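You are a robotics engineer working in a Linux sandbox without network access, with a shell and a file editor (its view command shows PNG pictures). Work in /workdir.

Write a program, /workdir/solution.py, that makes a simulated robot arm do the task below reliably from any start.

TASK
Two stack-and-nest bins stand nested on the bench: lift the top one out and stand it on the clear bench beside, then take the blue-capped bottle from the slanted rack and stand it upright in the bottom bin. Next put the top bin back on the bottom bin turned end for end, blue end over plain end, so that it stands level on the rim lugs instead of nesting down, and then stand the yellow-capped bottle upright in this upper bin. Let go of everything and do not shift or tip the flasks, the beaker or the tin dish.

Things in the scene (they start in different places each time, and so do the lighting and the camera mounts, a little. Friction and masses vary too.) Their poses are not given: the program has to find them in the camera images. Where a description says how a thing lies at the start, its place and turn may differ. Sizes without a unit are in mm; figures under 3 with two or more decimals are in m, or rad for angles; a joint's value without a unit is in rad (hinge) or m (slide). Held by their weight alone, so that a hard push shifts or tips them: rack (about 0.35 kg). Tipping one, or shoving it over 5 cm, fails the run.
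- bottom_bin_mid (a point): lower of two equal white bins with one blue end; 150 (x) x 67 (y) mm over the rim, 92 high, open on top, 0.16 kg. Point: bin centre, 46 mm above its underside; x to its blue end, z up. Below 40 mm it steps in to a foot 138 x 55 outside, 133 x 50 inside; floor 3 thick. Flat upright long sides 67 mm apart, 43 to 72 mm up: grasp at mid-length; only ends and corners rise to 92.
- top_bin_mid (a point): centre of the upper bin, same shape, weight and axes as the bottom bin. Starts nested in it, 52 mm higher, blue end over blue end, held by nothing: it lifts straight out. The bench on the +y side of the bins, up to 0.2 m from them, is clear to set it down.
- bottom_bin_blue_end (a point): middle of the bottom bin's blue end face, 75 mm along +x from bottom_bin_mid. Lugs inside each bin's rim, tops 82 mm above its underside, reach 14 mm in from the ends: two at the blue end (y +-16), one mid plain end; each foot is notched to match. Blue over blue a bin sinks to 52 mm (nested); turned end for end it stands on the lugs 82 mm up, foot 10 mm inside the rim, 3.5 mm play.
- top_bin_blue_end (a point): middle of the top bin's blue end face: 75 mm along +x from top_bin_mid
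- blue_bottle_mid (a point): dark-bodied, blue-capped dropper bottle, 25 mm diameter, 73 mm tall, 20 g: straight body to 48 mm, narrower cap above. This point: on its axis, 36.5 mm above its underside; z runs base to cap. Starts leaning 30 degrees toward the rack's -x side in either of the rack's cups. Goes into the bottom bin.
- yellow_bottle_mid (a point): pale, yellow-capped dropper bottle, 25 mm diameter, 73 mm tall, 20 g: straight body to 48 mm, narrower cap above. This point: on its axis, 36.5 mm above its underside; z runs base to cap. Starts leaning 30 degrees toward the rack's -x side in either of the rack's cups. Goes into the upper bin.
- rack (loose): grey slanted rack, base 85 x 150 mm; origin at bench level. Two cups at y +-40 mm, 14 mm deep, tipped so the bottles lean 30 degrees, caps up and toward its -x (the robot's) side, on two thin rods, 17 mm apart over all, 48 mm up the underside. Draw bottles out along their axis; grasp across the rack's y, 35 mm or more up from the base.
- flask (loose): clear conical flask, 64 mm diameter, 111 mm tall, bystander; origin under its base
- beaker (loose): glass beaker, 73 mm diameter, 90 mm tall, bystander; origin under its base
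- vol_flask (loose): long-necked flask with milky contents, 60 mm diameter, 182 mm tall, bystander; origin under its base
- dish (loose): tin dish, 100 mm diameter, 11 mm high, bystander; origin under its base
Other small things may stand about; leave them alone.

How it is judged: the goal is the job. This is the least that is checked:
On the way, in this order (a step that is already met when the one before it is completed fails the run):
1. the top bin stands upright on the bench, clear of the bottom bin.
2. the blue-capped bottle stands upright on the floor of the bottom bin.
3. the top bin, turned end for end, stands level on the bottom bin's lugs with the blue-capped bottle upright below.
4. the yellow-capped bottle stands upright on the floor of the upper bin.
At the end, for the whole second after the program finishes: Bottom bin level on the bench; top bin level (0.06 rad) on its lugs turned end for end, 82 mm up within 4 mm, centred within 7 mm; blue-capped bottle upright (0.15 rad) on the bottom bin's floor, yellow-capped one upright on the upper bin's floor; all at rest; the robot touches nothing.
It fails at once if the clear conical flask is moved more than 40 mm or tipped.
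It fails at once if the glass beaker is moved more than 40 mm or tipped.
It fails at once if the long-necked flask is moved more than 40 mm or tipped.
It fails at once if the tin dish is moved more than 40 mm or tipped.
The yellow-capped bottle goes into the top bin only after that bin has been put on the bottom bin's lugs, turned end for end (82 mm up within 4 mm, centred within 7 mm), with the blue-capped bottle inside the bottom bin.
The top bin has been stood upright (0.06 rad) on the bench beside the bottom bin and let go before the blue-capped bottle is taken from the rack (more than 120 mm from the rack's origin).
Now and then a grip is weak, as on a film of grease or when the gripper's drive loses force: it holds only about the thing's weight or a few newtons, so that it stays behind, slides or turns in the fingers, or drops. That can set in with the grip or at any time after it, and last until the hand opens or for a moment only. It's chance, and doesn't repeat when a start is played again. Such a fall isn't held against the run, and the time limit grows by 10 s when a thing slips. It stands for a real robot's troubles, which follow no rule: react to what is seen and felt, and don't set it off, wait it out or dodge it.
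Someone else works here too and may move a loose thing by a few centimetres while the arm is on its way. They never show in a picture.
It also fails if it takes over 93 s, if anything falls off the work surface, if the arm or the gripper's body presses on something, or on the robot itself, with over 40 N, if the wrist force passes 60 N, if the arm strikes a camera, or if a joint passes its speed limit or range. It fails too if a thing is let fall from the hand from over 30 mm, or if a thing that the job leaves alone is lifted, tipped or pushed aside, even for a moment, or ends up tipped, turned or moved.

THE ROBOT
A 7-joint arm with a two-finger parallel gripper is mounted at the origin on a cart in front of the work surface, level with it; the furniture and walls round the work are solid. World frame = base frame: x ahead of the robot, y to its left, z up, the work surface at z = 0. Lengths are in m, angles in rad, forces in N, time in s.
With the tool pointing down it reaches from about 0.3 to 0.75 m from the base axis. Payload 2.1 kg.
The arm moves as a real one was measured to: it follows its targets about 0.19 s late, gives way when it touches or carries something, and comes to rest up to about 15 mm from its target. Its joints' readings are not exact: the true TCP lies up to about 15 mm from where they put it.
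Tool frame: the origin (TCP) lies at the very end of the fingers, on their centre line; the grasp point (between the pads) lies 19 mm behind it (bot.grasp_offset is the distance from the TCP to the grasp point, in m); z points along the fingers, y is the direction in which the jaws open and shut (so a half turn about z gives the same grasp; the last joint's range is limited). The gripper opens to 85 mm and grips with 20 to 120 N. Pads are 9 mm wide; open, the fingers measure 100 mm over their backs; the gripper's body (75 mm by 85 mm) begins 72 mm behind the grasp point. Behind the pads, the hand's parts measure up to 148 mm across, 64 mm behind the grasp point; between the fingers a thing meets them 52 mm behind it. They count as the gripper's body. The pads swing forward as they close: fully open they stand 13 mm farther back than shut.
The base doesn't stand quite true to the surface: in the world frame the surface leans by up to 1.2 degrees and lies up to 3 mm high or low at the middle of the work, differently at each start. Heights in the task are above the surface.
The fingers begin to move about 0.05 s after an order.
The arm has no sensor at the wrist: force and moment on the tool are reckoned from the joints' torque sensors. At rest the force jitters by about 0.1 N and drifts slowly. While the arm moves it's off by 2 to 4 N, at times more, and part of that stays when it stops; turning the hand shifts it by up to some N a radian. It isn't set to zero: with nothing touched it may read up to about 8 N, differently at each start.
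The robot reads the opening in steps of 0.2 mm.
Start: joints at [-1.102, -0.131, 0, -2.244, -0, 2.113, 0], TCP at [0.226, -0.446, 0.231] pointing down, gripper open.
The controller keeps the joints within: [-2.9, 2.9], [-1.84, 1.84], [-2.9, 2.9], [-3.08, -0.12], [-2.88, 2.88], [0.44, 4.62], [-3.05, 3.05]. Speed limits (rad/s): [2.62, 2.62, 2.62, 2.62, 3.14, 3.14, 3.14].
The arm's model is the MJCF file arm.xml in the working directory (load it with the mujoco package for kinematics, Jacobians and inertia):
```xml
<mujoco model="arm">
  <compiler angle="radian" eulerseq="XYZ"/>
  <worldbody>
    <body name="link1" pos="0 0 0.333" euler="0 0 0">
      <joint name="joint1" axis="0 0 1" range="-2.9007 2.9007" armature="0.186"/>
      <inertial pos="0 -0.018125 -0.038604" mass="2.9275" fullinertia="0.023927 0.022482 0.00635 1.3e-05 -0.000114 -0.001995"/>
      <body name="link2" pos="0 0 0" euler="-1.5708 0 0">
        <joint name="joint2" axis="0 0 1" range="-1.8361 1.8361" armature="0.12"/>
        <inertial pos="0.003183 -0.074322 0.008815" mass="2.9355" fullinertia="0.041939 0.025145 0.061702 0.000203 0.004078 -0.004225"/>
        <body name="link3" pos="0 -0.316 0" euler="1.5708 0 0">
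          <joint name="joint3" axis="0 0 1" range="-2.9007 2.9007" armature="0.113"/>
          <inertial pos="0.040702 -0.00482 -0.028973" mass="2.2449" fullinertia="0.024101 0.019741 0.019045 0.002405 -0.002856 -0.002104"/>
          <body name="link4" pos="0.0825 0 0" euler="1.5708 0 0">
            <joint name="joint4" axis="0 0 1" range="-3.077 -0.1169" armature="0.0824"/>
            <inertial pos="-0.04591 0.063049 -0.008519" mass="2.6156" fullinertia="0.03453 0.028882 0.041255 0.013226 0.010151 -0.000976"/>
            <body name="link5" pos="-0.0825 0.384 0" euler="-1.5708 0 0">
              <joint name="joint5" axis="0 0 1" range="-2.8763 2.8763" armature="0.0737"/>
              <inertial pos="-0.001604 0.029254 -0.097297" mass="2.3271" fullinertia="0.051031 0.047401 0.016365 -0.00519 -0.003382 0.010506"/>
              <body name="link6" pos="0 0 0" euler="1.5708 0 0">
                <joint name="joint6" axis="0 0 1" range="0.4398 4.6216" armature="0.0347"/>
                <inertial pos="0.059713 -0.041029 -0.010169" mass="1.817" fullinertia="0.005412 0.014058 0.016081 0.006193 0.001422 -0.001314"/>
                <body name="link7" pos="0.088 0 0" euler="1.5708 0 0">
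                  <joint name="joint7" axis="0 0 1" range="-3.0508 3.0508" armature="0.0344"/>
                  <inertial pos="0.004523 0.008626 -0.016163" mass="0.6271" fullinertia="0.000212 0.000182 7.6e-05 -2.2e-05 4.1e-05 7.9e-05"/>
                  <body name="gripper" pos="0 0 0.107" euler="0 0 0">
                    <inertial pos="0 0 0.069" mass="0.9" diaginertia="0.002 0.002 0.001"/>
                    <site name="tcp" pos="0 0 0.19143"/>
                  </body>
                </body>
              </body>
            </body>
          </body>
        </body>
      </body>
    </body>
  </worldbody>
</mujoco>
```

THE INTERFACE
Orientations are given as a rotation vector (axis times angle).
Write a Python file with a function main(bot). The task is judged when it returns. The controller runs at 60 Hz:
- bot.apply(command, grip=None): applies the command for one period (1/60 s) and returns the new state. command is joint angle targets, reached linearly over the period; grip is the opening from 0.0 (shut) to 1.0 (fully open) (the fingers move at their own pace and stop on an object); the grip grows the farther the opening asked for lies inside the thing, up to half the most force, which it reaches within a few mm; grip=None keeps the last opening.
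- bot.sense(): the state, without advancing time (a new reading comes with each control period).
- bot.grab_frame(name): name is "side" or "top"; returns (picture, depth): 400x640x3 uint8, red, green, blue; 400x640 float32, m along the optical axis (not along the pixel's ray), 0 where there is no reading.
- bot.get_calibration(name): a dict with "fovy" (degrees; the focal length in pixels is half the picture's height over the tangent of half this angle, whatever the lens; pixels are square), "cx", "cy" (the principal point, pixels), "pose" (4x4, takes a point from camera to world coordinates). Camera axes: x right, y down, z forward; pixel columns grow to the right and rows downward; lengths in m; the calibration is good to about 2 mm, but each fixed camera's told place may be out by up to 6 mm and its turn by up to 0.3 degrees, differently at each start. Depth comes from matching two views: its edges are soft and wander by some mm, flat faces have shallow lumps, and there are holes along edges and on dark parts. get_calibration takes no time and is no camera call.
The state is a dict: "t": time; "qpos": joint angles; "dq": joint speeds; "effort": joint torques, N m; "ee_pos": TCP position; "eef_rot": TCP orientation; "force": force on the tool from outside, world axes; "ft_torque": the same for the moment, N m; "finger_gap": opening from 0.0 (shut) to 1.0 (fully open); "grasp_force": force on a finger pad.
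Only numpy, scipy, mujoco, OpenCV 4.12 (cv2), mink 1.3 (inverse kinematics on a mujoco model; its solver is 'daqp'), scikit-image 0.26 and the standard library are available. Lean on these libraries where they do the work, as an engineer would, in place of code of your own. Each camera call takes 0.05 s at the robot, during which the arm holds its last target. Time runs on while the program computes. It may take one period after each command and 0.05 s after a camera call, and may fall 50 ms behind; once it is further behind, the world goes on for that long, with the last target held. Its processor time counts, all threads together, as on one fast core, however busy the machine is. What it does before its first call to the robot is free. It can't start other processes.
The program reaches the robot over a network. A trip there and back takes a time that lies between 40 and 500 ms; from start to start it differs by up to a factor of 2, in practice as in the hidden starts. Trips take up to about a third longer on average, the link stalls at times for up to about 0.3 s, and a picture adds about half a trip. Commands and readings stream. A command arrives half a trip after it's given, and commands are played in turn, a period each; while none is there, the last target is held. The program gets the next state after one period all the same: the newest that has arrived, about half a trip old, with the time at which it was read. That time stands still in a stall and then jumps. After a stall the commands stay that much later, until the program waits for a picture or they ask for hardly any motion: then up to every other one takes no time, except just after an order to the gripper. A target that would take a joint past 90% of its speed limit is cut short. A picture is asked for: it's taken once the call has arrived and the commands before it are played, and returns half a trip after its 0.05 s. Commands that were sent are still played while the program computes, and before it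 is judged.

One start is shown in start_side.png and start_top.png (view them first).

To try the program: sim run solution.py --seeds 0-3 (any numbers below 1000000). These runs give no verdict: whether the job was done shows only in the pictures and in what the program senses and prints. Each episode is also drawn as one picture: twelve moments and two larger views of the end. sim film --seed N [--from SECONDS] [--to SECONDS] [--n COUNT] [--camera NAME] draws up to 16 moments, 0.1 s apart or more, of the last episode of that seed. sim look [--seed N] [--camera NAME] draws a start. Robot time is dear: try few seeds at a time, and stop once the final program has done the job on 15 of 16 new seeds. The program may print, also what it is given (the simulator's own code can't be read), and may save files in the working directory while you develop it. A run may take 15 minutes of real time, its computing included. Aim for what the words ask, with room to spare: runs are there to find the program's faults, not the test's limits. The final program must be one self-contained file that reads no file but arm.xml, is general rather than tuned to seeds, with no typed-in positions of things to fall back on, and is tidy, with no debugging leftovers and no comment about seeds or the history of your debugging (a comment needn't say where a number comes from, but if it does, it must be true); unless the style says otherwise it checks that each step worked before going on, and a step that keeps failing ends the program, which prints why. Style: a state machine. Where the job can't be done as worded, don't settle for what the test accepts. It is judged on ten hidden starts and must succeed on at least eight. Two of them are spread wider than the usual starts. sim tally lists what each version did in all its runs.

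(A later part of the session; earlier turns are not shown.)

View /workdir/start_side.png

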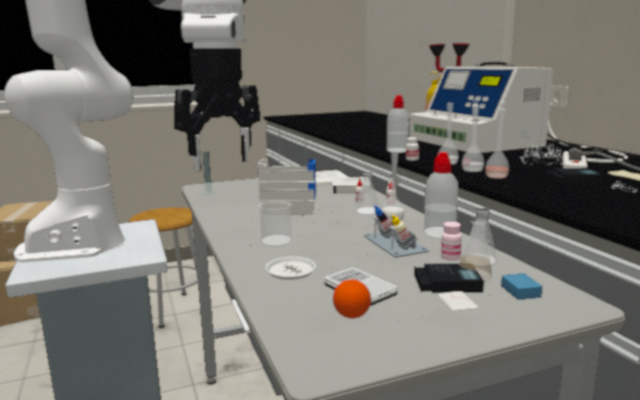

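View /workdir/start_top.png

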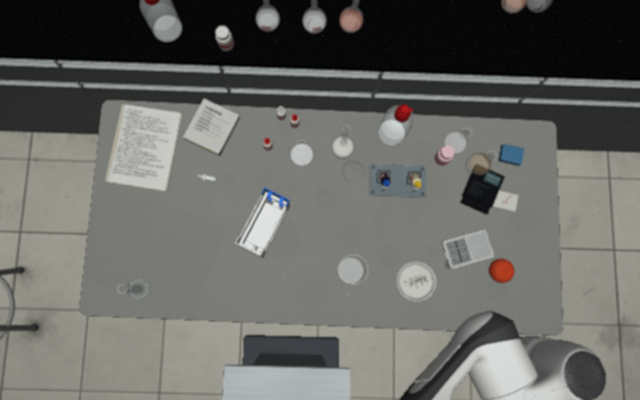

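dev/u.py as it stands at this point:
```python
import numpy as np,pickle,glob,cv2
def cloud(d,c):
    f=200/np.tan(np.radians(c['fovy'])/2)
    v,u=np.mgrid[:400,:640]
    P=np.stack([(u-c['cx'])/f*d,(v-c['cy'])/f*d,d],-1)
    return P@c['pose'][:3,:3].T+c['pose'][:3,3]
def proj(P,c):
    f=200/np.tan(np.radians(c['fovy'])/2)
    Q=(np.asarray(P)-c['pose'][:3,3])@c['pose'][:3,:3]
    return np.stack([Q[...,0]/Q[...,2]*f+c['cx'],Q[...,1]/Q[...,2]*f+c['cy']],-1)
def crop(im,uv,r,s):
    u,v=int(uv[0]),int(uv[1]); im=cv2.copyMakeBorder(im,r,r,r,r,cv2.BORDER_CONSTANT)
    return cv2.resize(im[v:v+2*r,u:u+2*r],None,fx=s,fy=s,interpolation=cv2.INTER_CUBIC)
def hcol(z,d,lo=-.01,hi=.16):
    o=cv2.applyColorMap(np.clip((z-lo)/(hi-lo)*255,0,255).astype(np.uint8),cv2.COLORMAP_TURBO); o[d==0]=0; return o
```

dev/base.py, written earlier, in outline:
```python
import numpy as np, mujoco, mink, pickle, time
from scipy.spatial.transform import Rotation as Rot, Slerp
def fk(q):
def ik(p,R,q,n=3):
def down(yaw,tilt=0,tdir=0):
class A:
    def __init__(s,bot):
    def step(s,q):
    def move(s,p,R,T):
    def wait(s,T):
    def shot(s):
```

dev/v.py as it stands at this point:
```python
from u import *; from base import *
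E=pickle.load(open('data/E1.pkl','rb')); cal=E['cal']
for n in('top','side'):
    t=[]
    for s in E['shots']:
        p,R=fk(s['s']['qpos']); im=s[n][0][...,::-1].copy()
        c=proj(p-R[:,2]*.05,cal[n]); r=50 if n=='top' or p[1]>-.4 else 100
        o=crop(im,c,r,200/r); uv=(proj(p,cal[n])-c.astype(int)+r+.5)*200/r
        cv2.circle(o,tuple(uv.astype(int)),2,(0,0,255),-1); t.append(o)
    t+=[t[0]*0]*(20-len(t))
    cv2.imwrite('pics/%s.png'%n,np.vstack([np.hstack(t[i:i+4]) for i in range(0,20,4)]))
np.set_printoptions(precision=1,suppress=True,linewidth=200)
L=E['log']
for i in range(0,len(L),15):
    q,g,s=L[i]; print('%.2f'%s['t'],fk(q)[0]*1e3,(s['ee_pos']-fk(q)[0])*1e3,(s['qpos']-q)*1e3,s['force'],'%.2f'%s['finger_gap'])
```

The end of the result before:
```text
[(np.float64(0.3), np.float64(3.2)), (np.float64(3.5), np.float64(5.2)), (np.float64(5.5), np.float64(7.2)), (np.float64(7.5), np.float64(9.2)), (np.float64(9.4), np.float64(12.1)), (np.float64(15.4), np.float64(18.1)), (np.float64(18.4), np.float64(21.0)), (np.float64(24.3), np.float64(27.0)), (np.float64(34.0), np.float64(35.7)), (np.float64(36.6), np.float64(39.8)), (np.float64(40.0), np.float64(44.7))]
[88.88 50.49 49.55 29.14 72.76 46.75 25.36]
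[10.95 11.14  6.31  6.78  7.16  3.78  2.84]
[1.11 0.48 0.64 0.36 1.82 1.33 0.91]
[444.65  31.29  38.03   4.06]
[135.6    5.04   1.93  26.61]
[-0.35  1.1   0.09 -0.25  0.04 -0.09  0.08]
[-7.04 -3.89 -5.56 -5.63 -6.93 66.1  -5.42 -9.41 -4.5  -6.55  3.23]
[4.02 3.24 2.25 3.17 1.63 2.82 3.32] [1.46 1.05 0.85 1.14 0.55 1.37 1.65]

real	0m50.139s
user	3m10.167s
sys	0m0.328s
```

```bash
cd /workdir; cat > dev/v.py <<'E'
from u import *; from base import *
E=pickle.load(open('data/E1.pkl','rb')); cal=E['cal']; S=E['shots']
def rect(im,c,o,a,b,ra,rb,s=4):
    A,B=np.meshgrid(np.arange(ra[0],ra[1],1/s),np.arange(rb[0],rb[1],1/s))
    uv=proj(o+A[...,None]*a/1e3+B[...,None]*b/1e3,c).astype(np.float32)
    im=(255*(im/255.)**.7).astype(np.uint8)
    r=cv2.remap(im[...,::-1].copy(),uv[...,0],uv[...,1],cv2.INTER_CUBIC)
    for x in range(int(np.ceil(ra[0]/20))*20,ra[1],20):
        for y in range(int(np.ceil(rb[0]/20))*20,rb[1],20):
            cv2.circle(r,((x-ra[0])*s,(y-rb[0])*s),3 if x==0 or y==0 else 1,(0,0,255),-1)
    return r
T=[]
for i,n,ax in((8,'side',1),(7,'top',1),(4,'side',1),(16,'side',0),(2,'side',0),(15,'side',0)):
    p,R=fk(S[i]['s']['qpos']); T.append(rect(S[i][n][0],cal[n],p,R[:,ax],R[:,2],(-90,90) if ax else (-90,90),(-240,20),3))
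cv2.imwrite('pics/a.png',np.vstack([np.hstack(T[:3]),np.hstack(T[3:])]))
for s in S: print(s['side'][0][20:60,560:620].mean((0,1)).round(1),s['top'][0][100:150,180:200].mean((0,1)).round(1))
E
python dev/v.py
```

View /workdir/pics/a.png

```text
[120.1 111.   94.2] [153.3 158.5 139.5]
[115.9 106.9  90.6] [152.7 157.8 138.9]
[115.3 106.4  90.2] [152.5 157.6 138.7]
[116.1 107.2  90.9] [152.3 157.4 138.6]
[116.1 107.2  90.8] [152.2 157.2 138.4]
[115.4 106.5  90.2] [152.8 158.  139.1]
[114.8 105.9  89.7] [153.  158.1 139.2]
[114.  105.1  89. ] [155.1 160.2 141.1]
[115.3 106.4  90.2] [152.1 157.2 138.4]
[114.5 105.6  89.4] [152.9 158.  139.1]
[115.6 106.8  90.4] [153.4 158.6 139.6]
[115.4 106.5  90.2] [154.  159.1 140.1]
[115.1 106.2  89.9] [188.4 186.6 168.7]
[115.2 106.3  90.1] [173.  171.5 155.1]
[114.5 105.6  89.4] [119.5 122.2 109.3]
[116.5 107.5  91.1] [152.  157.1 138.3]
[116.2 107.2  90.9] [152.  157.  138.3]
[116.4 107.4  91.1] [152.  157.1 138.3]
```

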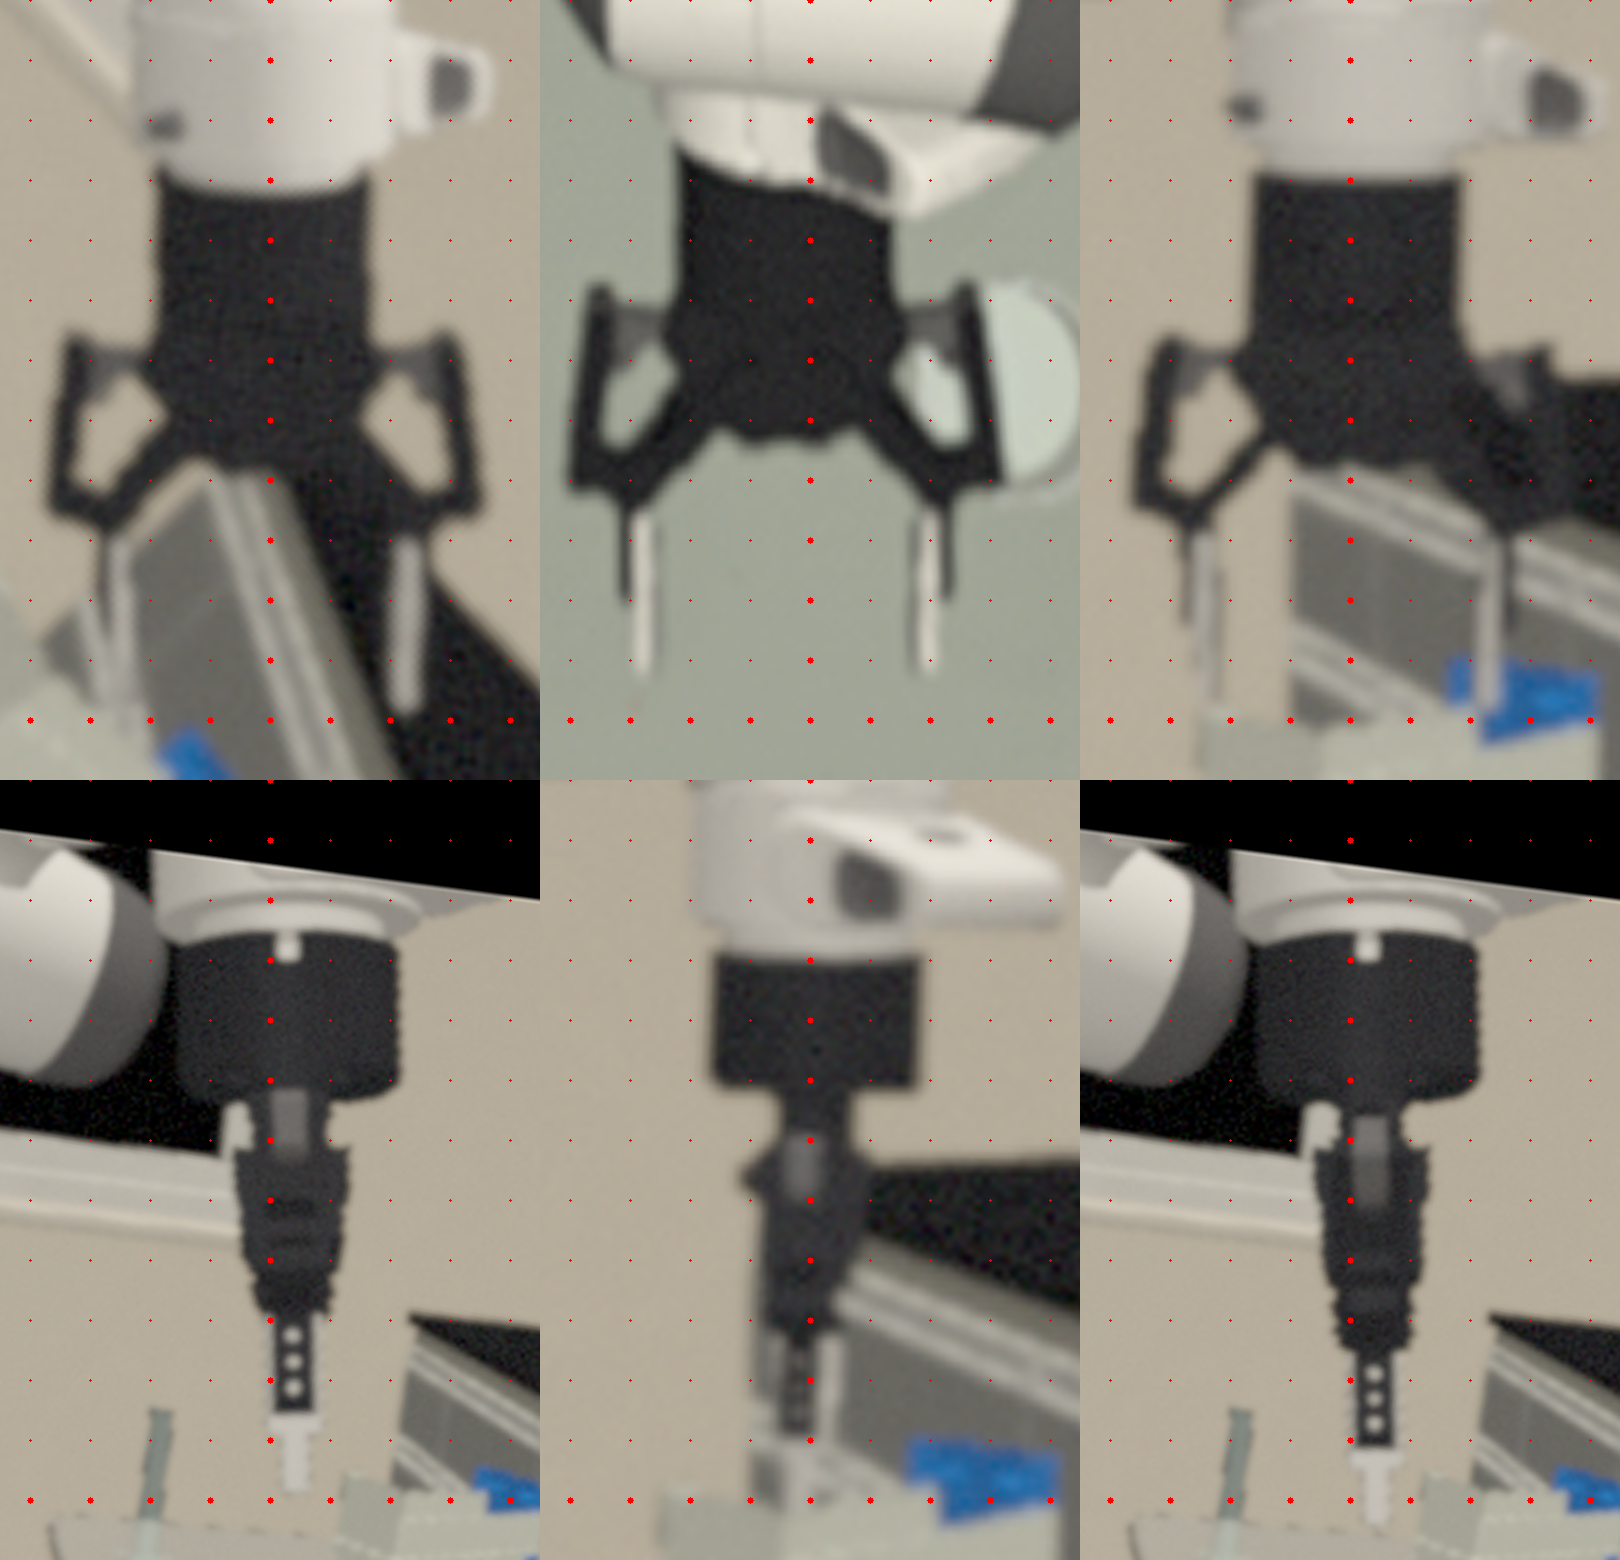

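```bash
cd /workdir; sim film --seed 1 --from 0 --to 0.1 --n 1 --camera top; sim film --seed 0 --from 0 --to 0.1 --n 1 --camera side;  python -c "
import cv2,glob
for f in glob.glob('pics/film*'): print(f,cv2.imread(f).shape)"
```

```bash
cd /workdir; cat > dev/v.py <<'E'
from u import *
D=[pickle.load(open(f,'rb')) for f in sorted(glob.glob('data/cap_*.pkl'))]
rows=[]
for d,p in zip(D,[(279,210),(273,212),(242,205),(273,212),(228,218),(268,220)]):
    im=(d['top'][0][0]/2+d['top'][1][0]/2).astype(np.float32)
    im=im+1.0*(im-cv2.GaussianBlur(im,(0,0),1.2))
    rows.append(crop(np.clip(im[...,::-1],0,255).astype(np.uint8),p,40,7))
cv2.imwrite('pics/a.png',np.vstack([np.hstack(rows[:3]),np.hstack(rows[3:])]))
E
python dev/v.py
```

View /workdir/pics/a.png

```text
picture: /workdir/pics/part_0_1.png
picture: /workdir/pics/part_1_0.png
pics/film_7_1.png (1125, 1200, 3)
```

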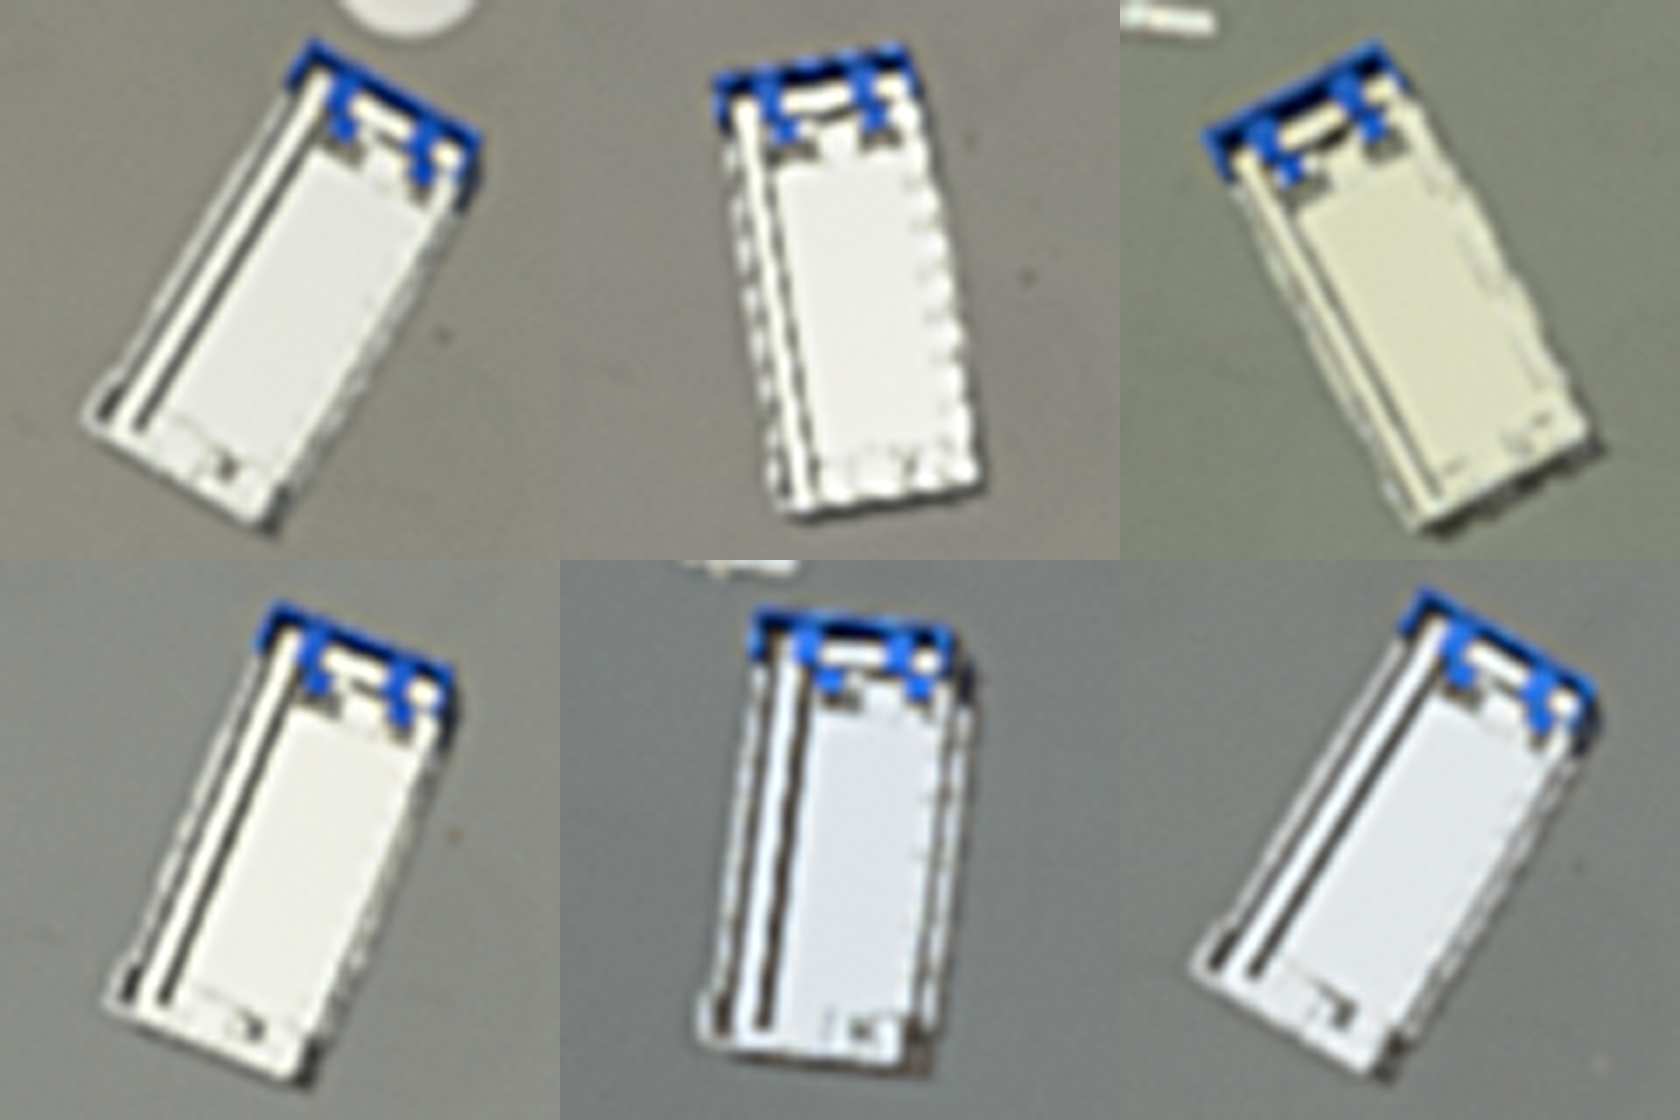

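```bash
cd /workdir; cat > dev/v.py <<'E'
from u import *
D=[pickle.load(open(f,'rb')) for f in sorted(glob.glob('data/cap_*.pkl'))]
def rect(im,c,o,a,b,ra,rb,s=4):
    A,B=np.meshgrid(np.arange(ra[0],ra[1],1/s),np.arange(rb[0],rb[1],1/s))
    uv=proj(o+A[...,None]*a/1e3+B[...,None]*b/1e3,c).astype(np.float32)
    im=im.astype(np.float32); im=np.clip(1.3*(im+.8*(im-cv2.GaussianBlur(im,(0,0),1.2))),0,255).astype(np.uint8)
    r=cv2.remap(im[...,::-1].copy(),uv[...,0],uv[...,1],cv2.INTER_CUBIC)
    for x in range(int(np.ceil(ra[0]/10))*10,ra[1],10):
        for y in range(int(np.ceil(rb[0]/10))*10,rb[1],10):
            cv2.circle(r,((x-ra[0])*s,(y-rb[0])*s),2 if x==0 or y==0 else 1,(0,255,0),-1)
    return r
def back(uv,z,c):
    f=200/np.tan(np.radians(c['fovy'])/2); d=c['pose'][:3,:3]@[(uv[0]-c['cx'])/f,(uv[1]-c['cy'])/f,1]; o=c['pose'][:3,3]; return o+d*(z-o[2])/d[2]
rows=[];r2=[]
for d in D[:3]+D[5:]:
    im=d['top'][0][0].astype(float); r,g,b=im.transpose(2,0,1); P=[]
    for sc in (b-np.maximum(r,g),np.minimum(r,g)-b):
        sc=cv2.GaussianBlur(sc,(0,0),2); sc[:,:325]=0; sc[:,450:]=0; sc[:150]=0; v,u=np.unravel_index(sc.argmax(),sc.shape); P.append(back((u,v),.07,d['top_cal']))
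        print(d['top'][0][0][v,u],end=' ')
    print(P)
    P.sort(key=lambda p:p[1]); y=P[1]-P[0]; y/=np.linalg.norm(y); x=np.cross(y,[0,0,1]); o=(P[0]+P[1])/2+x*.02; o[2]=0
    rows.append(rect(d['top'][0][0],d['top_cal'],o,-y,-x,(-90,90),(-60,60),4))
    r2.append(rect(d['side'][0][0],d['side_cal'],o-.04*y,x,np.array([0,0,-1.]),(-60,60),(-100,20),6))
cv2.imwrite('pics/a.png',np.vstack([np.hstack(rows[:2]),np.hstack(rows[2:])]))
cv2.imwrite('pics/b.png',np.vstack([np.hstack(r2[:2]),np.hstack(r2[2:])]))
E
python dev/v.py
```

View /workdir/pics/a.png

View /workdir/pics/b.png

```text
[ 28  75 148] [198 159  32] [array([ 0.59810458, -0.2612925 ,  0.07      ]), array([ 0.61831108, -0.18456658,  0.07      ])]
[ 28  72 146] [199 161  33] [array([ 0.55601137, -0.23542272,  0.07      ]), array([ 0.55235393, -0.31524631,  0.07      ])]
[ 30  77 146] [191 157  33] [array([ 0.5506592 , -0.23166852,  0.07      ]), array([ 0.55921601, -0.30867511,  0.07      ])]
[ 27  76 161] [202 165  33] [array([ 0.62487526, -0.14242647,  0.07      ]), array([ 0.63001445, -0.22242642,  0.07      ])]
```

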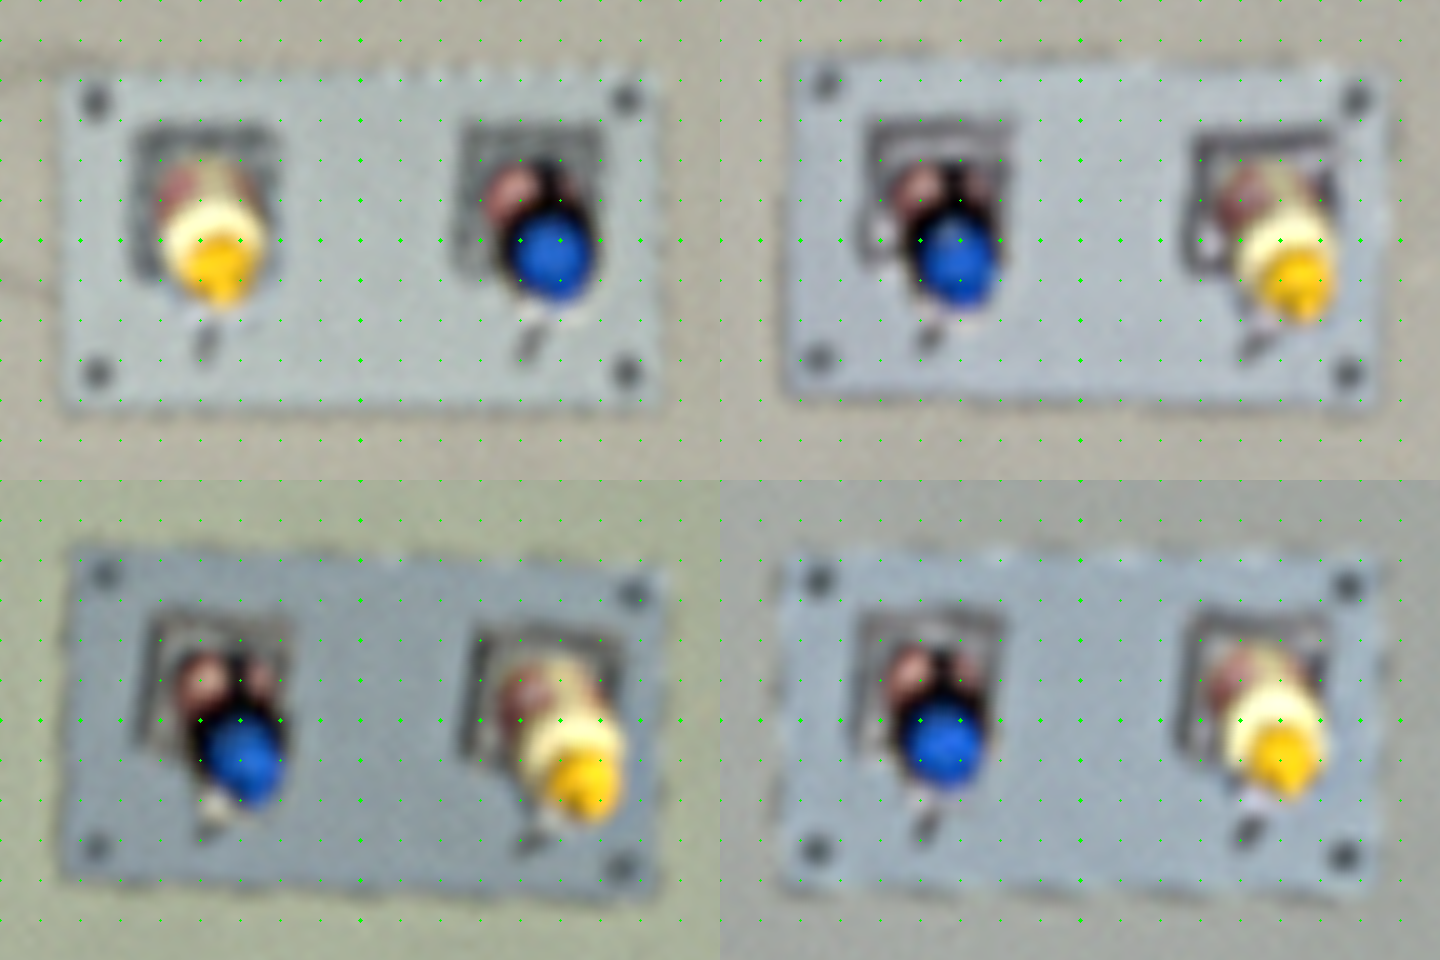

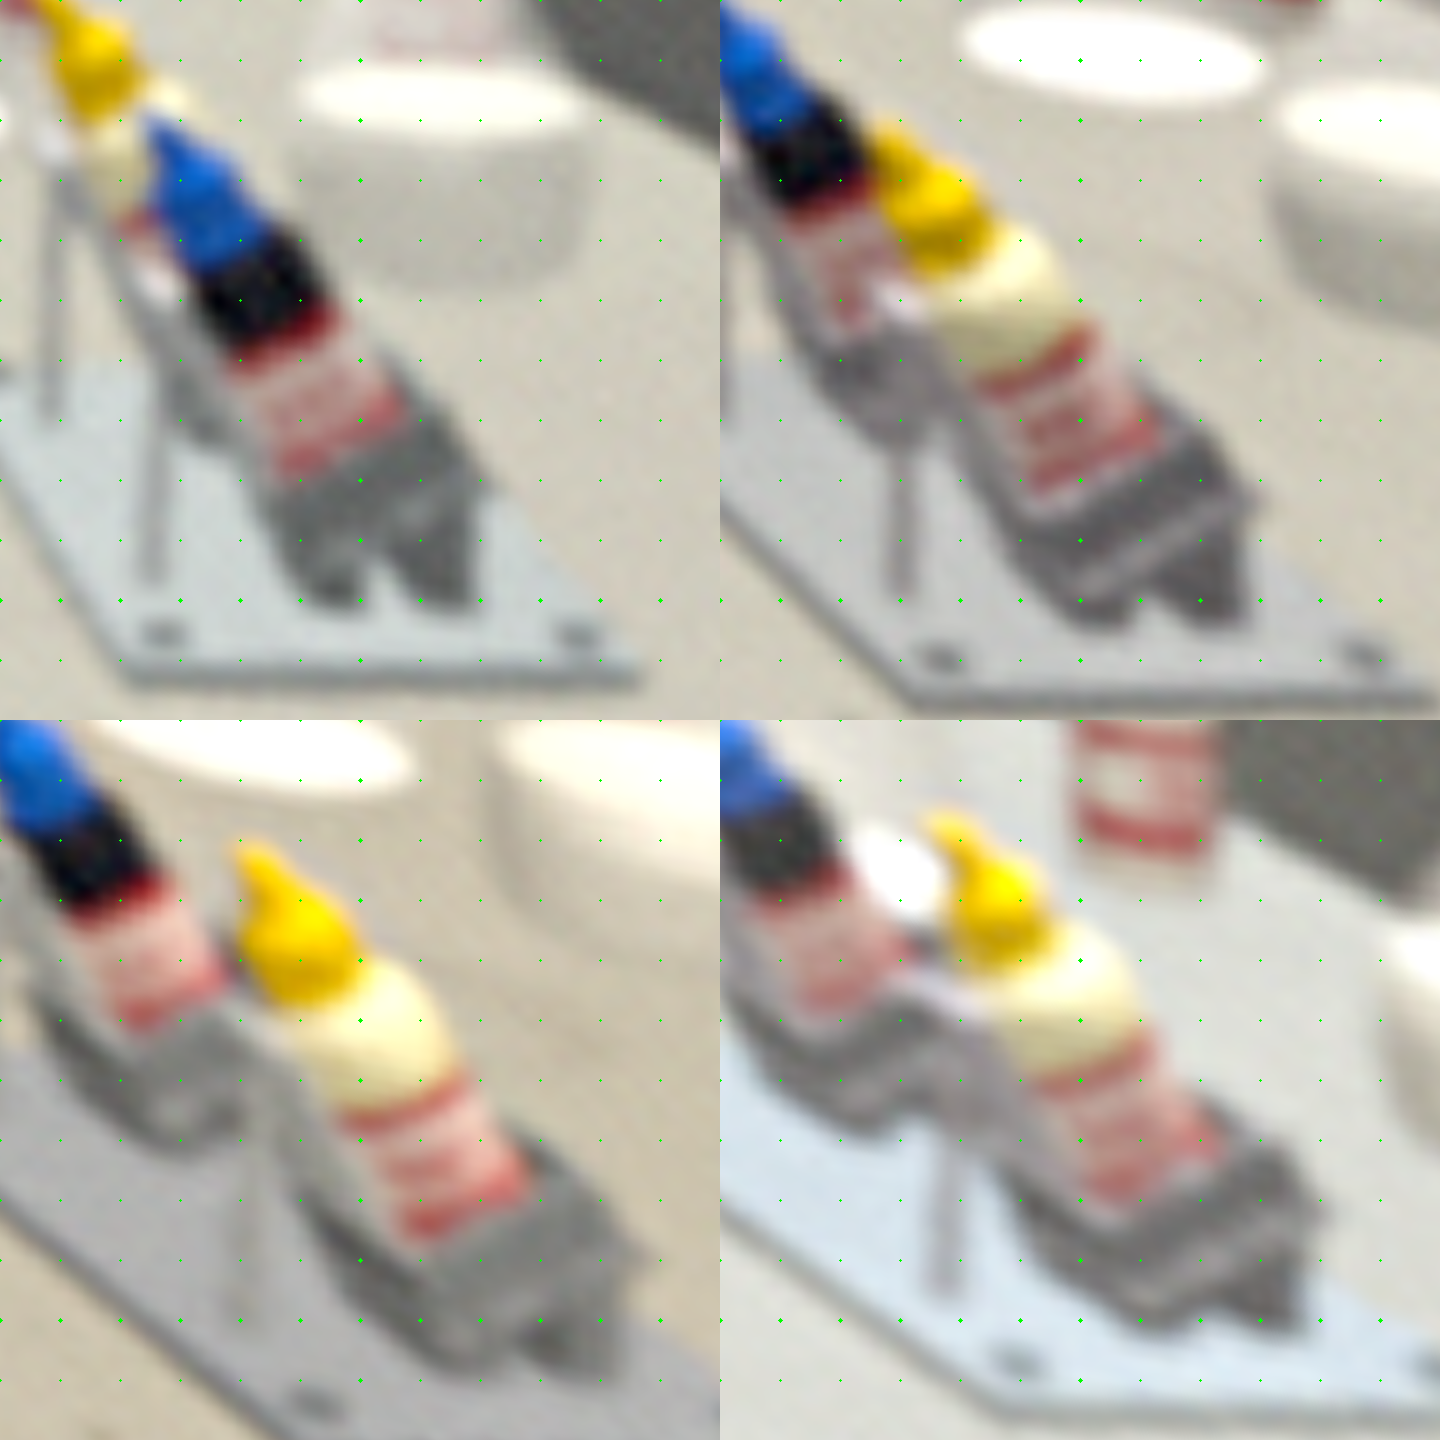

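```bash
cd /workdir; cat > dev/vis.py <<'E'
from collections import namedtuple

import cv2
import numpy as np
from scipy.optimize import approx_fprime, least_squares
from scipy.spatial.transform import Rotation

cv2.setNumThreads(1)
MM = 1e-3

def pose(xyz=(0, 0, 0), rotvec=(0, 0, 0)):
    T = np.eye(4)
    T[:3, :3] = cv2.Rodrigues(np.array(rotvec, float))[0]
    T[:3, 3] = xyz
    return T

def flat(x, y, yaw, z=0.0):
    return pose((x, y, z), (0, 0, yaw))

def apply(T, points):
    return np.asarray(points) @ T[:3, :3].T + T[:3, 3]

Solid = namedtuple("Solid", "points side lid")
(BACKGROUND, WHITE, WHITE_WALL, BLUE, BLUE_WALL, PLATE, DARK, CUP,
 BLUE_BODY, BLUE_CAP, YELLOW_BODY, YELLOW_CAP, LABEL, METAL) = range(14)

def box(x, y, z, side, lid=None):
    points = [(x[i], y[j], z[k]) for k in (0, 1) for i, j in ((0, 0), (1, 0), (1, 1), (0, 1))]
    return Solid(np.array(points) * MM, side, lid)

def drum(r, z, side, lid=None, at=(0, 0), corners=12):
    a = np.linspace(0, 2 * np.pi, corners, endpoint=False)
    points = [np.c_[at[0] + ri * np.cos(a), at[1] + ri * np.sin(a), np.full(corners, zi)] for ri, zi in zip(r, z)]
    return Solid(np.vstack(points) * MM, side, lid)

def placed(solids, T):
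    return [s._replace(points=apply(T, s.points)) for s in solids]

def bin_shape(p):
    corner,lugw,notch,notchw,lugt,stepz,t=p
    white, blue = (WHITE_WALL, WHITE), (BLUE_WALL, BLUE)
    parts = [box((-66.5, notch), (-27.5, 27.5), (0, 3), *white)]
    parts += [box((notch, 69), y, (0, 3), *white) for y in ((-16+notchw, 16-notchw),(-27.5,-16-notchw),(16+notchw,27.5))]
    for s in (-1, 1):
        end = blue if s > 0 else white
        parts += [box((-69, 69), (25 * s, 27.5 * s), (0, 40), WHITE_WALL),
                  box((66.5 * s, 69 * s), (-27.5, 27.5), (0, 40), WHITE_WALL),
                  box((-75, 75), (25 * s, 33.5 * s), (40, stepz), *white),
                  box((66.5 * s, 75 * s), (-33.5, 33.5), (40, stepz), *white),
                  box((-75, 75), ((33.5-t) * s, 33.5 * s), (stepz, 72), *white),
                  box(((75-t) * s, 75 * s), (-33.5, 33.5), (stepz, 80), end[0]),
                  box(((75-t) * s, 75 * s), (-33.5, 33.5), (80, 92), *end),
                  box((corner, 75), ((33.5-t) * s, 33.5 * s), (72, 92), *blue),
                  box((-75, -corner), ((33.5-t) * s, 33.5 * s), (72, 92), *white),
                  box((61, 72.5), (16 * s - lugw, 16 * s + lugw), (82-lugt, 82), *blue)]
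    return parts + [box((-72.5, -61), (-lugw, lugw), (82-lugt, 82), *white)]

def bottle_shape(body, cap, p):
    l0,l1,sh,c1,rc,rt=p
    return [drum((12.5, 12.5), (0, l0), body), drum((12.5, 12.5), (l0, l1), LABEL),
            drum((12.5, 12.5), (l1, 48), body), drum((12.5, rc), (48, sh), body),
            drum((rc, rc), (sh, c1), cap), drum((rt+1.5, rt), (c1, 73), cap)]

def rack_shape(p):
    bx,bz,th,sx,sy,sr,cw=p
    parts=[box((-42.5,42.5),(-75,75),(0,th),CUP,PLATE)]
    parts+=[drum((sr,sr),(th,th+1),DARK,at=(i*sx,j*sy),corners=8) for i in(-1,1) for j in(-1,1)]
    cups=[pose((bx*MM,y,bz*MM),(0,-np.pi/6,0)) for y in(-.04,.04)]
    for c in cups: parts+=placed([box((-cw,cw),(-cw,cw),(-3,5),CUP)],c)
    return parts,cups

class Camera:
    def __init__(self, calibration):
        self.focal = 200 / np.tan(np.radians(calibration["fovy"]) / 2)
        self.centre = np.array([calibration["cx"], calibration["cy"]])
        self.pose = np.array(calibration["pose"], float)

    def project(self, points, T=None):
        T = self.pose if T is None else T
        local = (np.asarray(points) - T[:3, 3]) @ T[:3, :3]
        return local[..., :2] / local[..., 2:] * self.focal + self.centre

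    def rays(self, pixels):
        xy = (np.asarray(pixels) - self.centre) / self.focal
        return np.concatenate([xy, np.ones_like(xy[..., :1])], -1) @ self.pose[:3, :3].T

    def at_height(self, pixels, z):
        rays = self.rays(pixels)
        return self.pose[:3, 3] + rays * (z - self.pose[2, 3]) / rays[..., 2:]

    def cloud(self, depth):
        v, u = np.indices(depth.shape)
        points = self.pose[:3, 3] + self.rays(np.dstack([u, v])) * depth[..., None]
        points[depth <= 0] = np.nan
        return points

    def window(self, solids, margin):
        pixels = self.project(np.vstack([s.points for s in solids]))
        low = np.clip(pixels.min(0) - margin, 0, (632, 392)).astype(int)
        high = np.clip(pixels.max(0) + margin + 1, low + 8, (640, 400)).astype(int)
        return np.s_[low[1]:high[1], low[0]:high[0]]

    def render(self, solids, window, paints, fine=4, blur=0.9):
        rows, cols = window
        size = (cols.stop - cols.start, rows.stop - rows.start)
        labels = np.zeros((size[1] * fine, size[0] * fine), np.uint8)
        points = np.vstack([s.points for s in solids])
        ends = np.cumsum([0] + [len(s.points) for s in solids])
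        pixels = (self.project(points) - (cols.start, rows.start) + 0.5) * fine - 0.5
        pixels = np.round(pixels * 16).astype(np.int32)
        axis = np.argmax(np.abs(self.pose[:3, 2]))
        nearness = np.maximum.reduceat(-np.sign(self.pose[axis, 2]) * points[:, axis], ends[:-1])
        for i in np.argsort(nearness, kind="stable"):
            corners = pixels[ends[i]:ends[i + 1]]
            cv2.fillConvexPoly(labels, cv2.convexHull(corners), solids[i].side, shift=4)
            if solids[i].lid is not None:
                cv2.fillConvexPoly(labels, corners[len(corners) // 2:], solids[i].lid, shift=4)
        cover = [cv2.resize(cv2.compare(labels, p, cv2.CMP_EQ), size, interpolation=cv2.INTER_AREA) for p in paints]
        return cv2.GaussianBlur(np.dstack(cover).astype(np.float32) / 255, (0, 0), blur).reshape(size[1], size[0], -1)

def fit_scene(camera, picture, scene, start, steps, rounds=8, blur=0.9, full=False):
    start, steps = np.array(start, float), np.array(steps)
    solids = scene(start)
    window = camera.window(solids, 6)
    paints = sorted({BACKGROUND} | {p for s in solids for p in (s.side, s.lid) if p is not None})
    near = camera.render(solids, window, [BACKGROUND], blur=2.5)[..., 0] < 0.95
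    seen = picture[window][near].astype(np.float32)
    def misfit(x):
        cover = camera.render(scene(start + x * steps), window, paints, blur=blur)[near]
        colours = np.linalg.solve(cover.T @ cover + 1e-3 * np.eye(len(paints)), cover.T @ seen)
        return (cover @ colours - seen).ravel()
    best = least_squares(misfit, np.zeros(len(start)), lambda x: approx_fprime(x, misfit, 1.0), loss="soft_l1", f_scale=15, x_scale=3.0, xtol=0.02, ftol=1e-3, max_nfev=rounds)
    q=1 - np.mean(best.fun ** 2) / seen.var(0).mean()
    if full:
        im=picture[window].astype(np.float32); im[near]+=best.fun.reshape(-1,3)
        return start + best.x * steps,q,picture[window],im,best.cost
    return start + best.x * steps, q

def level(camera, depth):
    P=camera.cloud(depth)[::4,::4].reshape(-1,3); P=P[(abs(P[:,2])<.035)&(P[:,0]>.25)&(P[:,0]<.75)&(abs(P[:,1])<.5)]
    A=np.c_[P[:,:2],np.ones(len(P))]
    c=least_squares(lambda c:A@c-P[:,2],np.zeros(3),lambda c:A,loss='cauchy',f_scale=.003).x
    T=np.linalg.inv(pose((0,0,c[2]),(c[1],-c[0],0))); return T,c
E
cat > dev/fitbin.py <<'E'
from vis import *; import pickle,glob,time
np.set_printoptions(precision=4,suppress=True,linewidth=200)
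D=[pickle.load(open(f,'rb')) for f in sorted(glob.glob('data/cap_*.pkl'))]
cams=[];X=[]
for d,p,y in zip(D,[(279,210),(273,212),(242,205),(273,212),(228,218),(268,220)],[-.5,.1,.5,-.35,-.07,-.52]):
    c=Camera(d['top_cal']); T,pl=level(c,d['top'][0][1]); c.pose=T@c.pose; cams.append(c); X.append(np.r_[c.at_height(p,.1)[:2],y]); print(pl)
def run(p,show=False,blur=.9):
    B=bin_shape(p); tot=0; o=[]
    for i,(d,c) in enumerate(zip(D,cams)):
        t=time.time()
        x,q,a,b,cost=fit_scene(c,d['top'][0][0],lambda x:placed(B,flat(*x))+placed(B,flat(*x,.052)),X[i],(.001,.001,.015),12,blur,True); tot+=cost
        if show: X[i]=x; print(x,q,time.time()-t); o.append(np.vstack([cv2.resize(k[...,::-1].astype(np.uint8),(280,400),interpolation=2) for k in(a,np.clip(b,0,255))]))
    if show: cv2.imwrite('pics/a.png',np.hstack(o))
    return tot
p=np.array([61,4,58,5,4,43,2.5]); run(p,1); run(p,1); best=run(p)
for b in(.7,.8,.9,1,1.1): print(b,run(p,0,b))
for st in (2,1,.5):
  for k in range(len(p)):
    for s in(1,-1):
        while True:
            p2=p.copy(); p2[k]+=s*st; c=run(p2)
            if c<best: best,p=c,p2
            else: break
  print(p,best)
run(p,1)
for b in(.7,.8,.9,1,1.1): print(b,run(p,0,b))
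E
OMP_NUM_THREADS=1 python dev/fitbin.py
```

View /workdir/pics/a.png

```text
[ 0.0037  0.0125 -0.0066]
[ 0.0227  0.0016 -0.0052]
[-0.0149  0.003   0.0098]
[0.0098 0.0156 0.0032]
[ 0.004   0.0178 -0.0043]
[-0.0071 -0.0015  0.0019]
[ 0.5284  0.0615 -0.5262] 0.9349553472509905 0.03918290138244629
[0.505  0.0622 0.1456] 0.9258547803400005 0.03625607490539551
[0.5086 0.133  0.4852] 0.9311648233935347 0.044081926345825195
[ 0.5093  0.065  -0.4065] 0.9269274625322327 0.03947257995605469
[ 0.5046  0.1755 -0.1194] 0.9307598318044481 0.03138542175292969
[ 0.5163  0.0711 -0.5628] 0.9298481801847472 0.035604000091552734
[ 0.5284  0.0615 -0.5261] 0.9350519409735117 0.03408336639404297
[0.505  0.0622 0.148 ] 0.9273419216176014 0.022806406021118164
[0.5086 0.133  0.4852] 0.9315458211242824 0.03808188438415527
[ 0.5093  0.065  -0.4065] 0.9269310073156625 0.028097152709960938
[ 0.5046  0.1755 -0.1194] 0.9308556726705765 0.021358251571655273
[ 0.5163  0.0711 -0.5631] 0.929755745560246 0.030600309371948242
0.7 2428317.1990224086
0.8 2342629.031828305
0.9 2383586.9883483546
1 2511768.331806364
1.1 2694830.9794311738
[57.   4.  52.   9.   6.  43.   2.5] 1823761.5161910746
[57.   4.  53.   9.   7.  41.   1.5] 1633727.4048336244
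[57.5  4.5 53.   9.   7.  41.   1.5] 1630568.8927122431
[ 0.5284  0.0615 -0.5252] 0.9653377379877152 0.03254103660583496
[0.505  0.0622 0.148 ] 0.9568324885868664 0.016750574111938477
[0.5086 0.133  0.4842] 0.9558470679327109 0.04628157615661621
[ 0.5091  0.0649 -0.4067] 0.9571323855192658 0.035650014877319336
[ 0.5046  0.1755 -0.1194] 0.9527698825358089 0.016803264617919922
[ 0.5162  0.0709 -0.5636] 0.9613074644661094 0.02838611602783203
0.7 1626966.3752788948
0.8 1560337.4198801462
0.9 1630593.8253999623
1 1780770.5409152012
1.1 2005336.089602605
```

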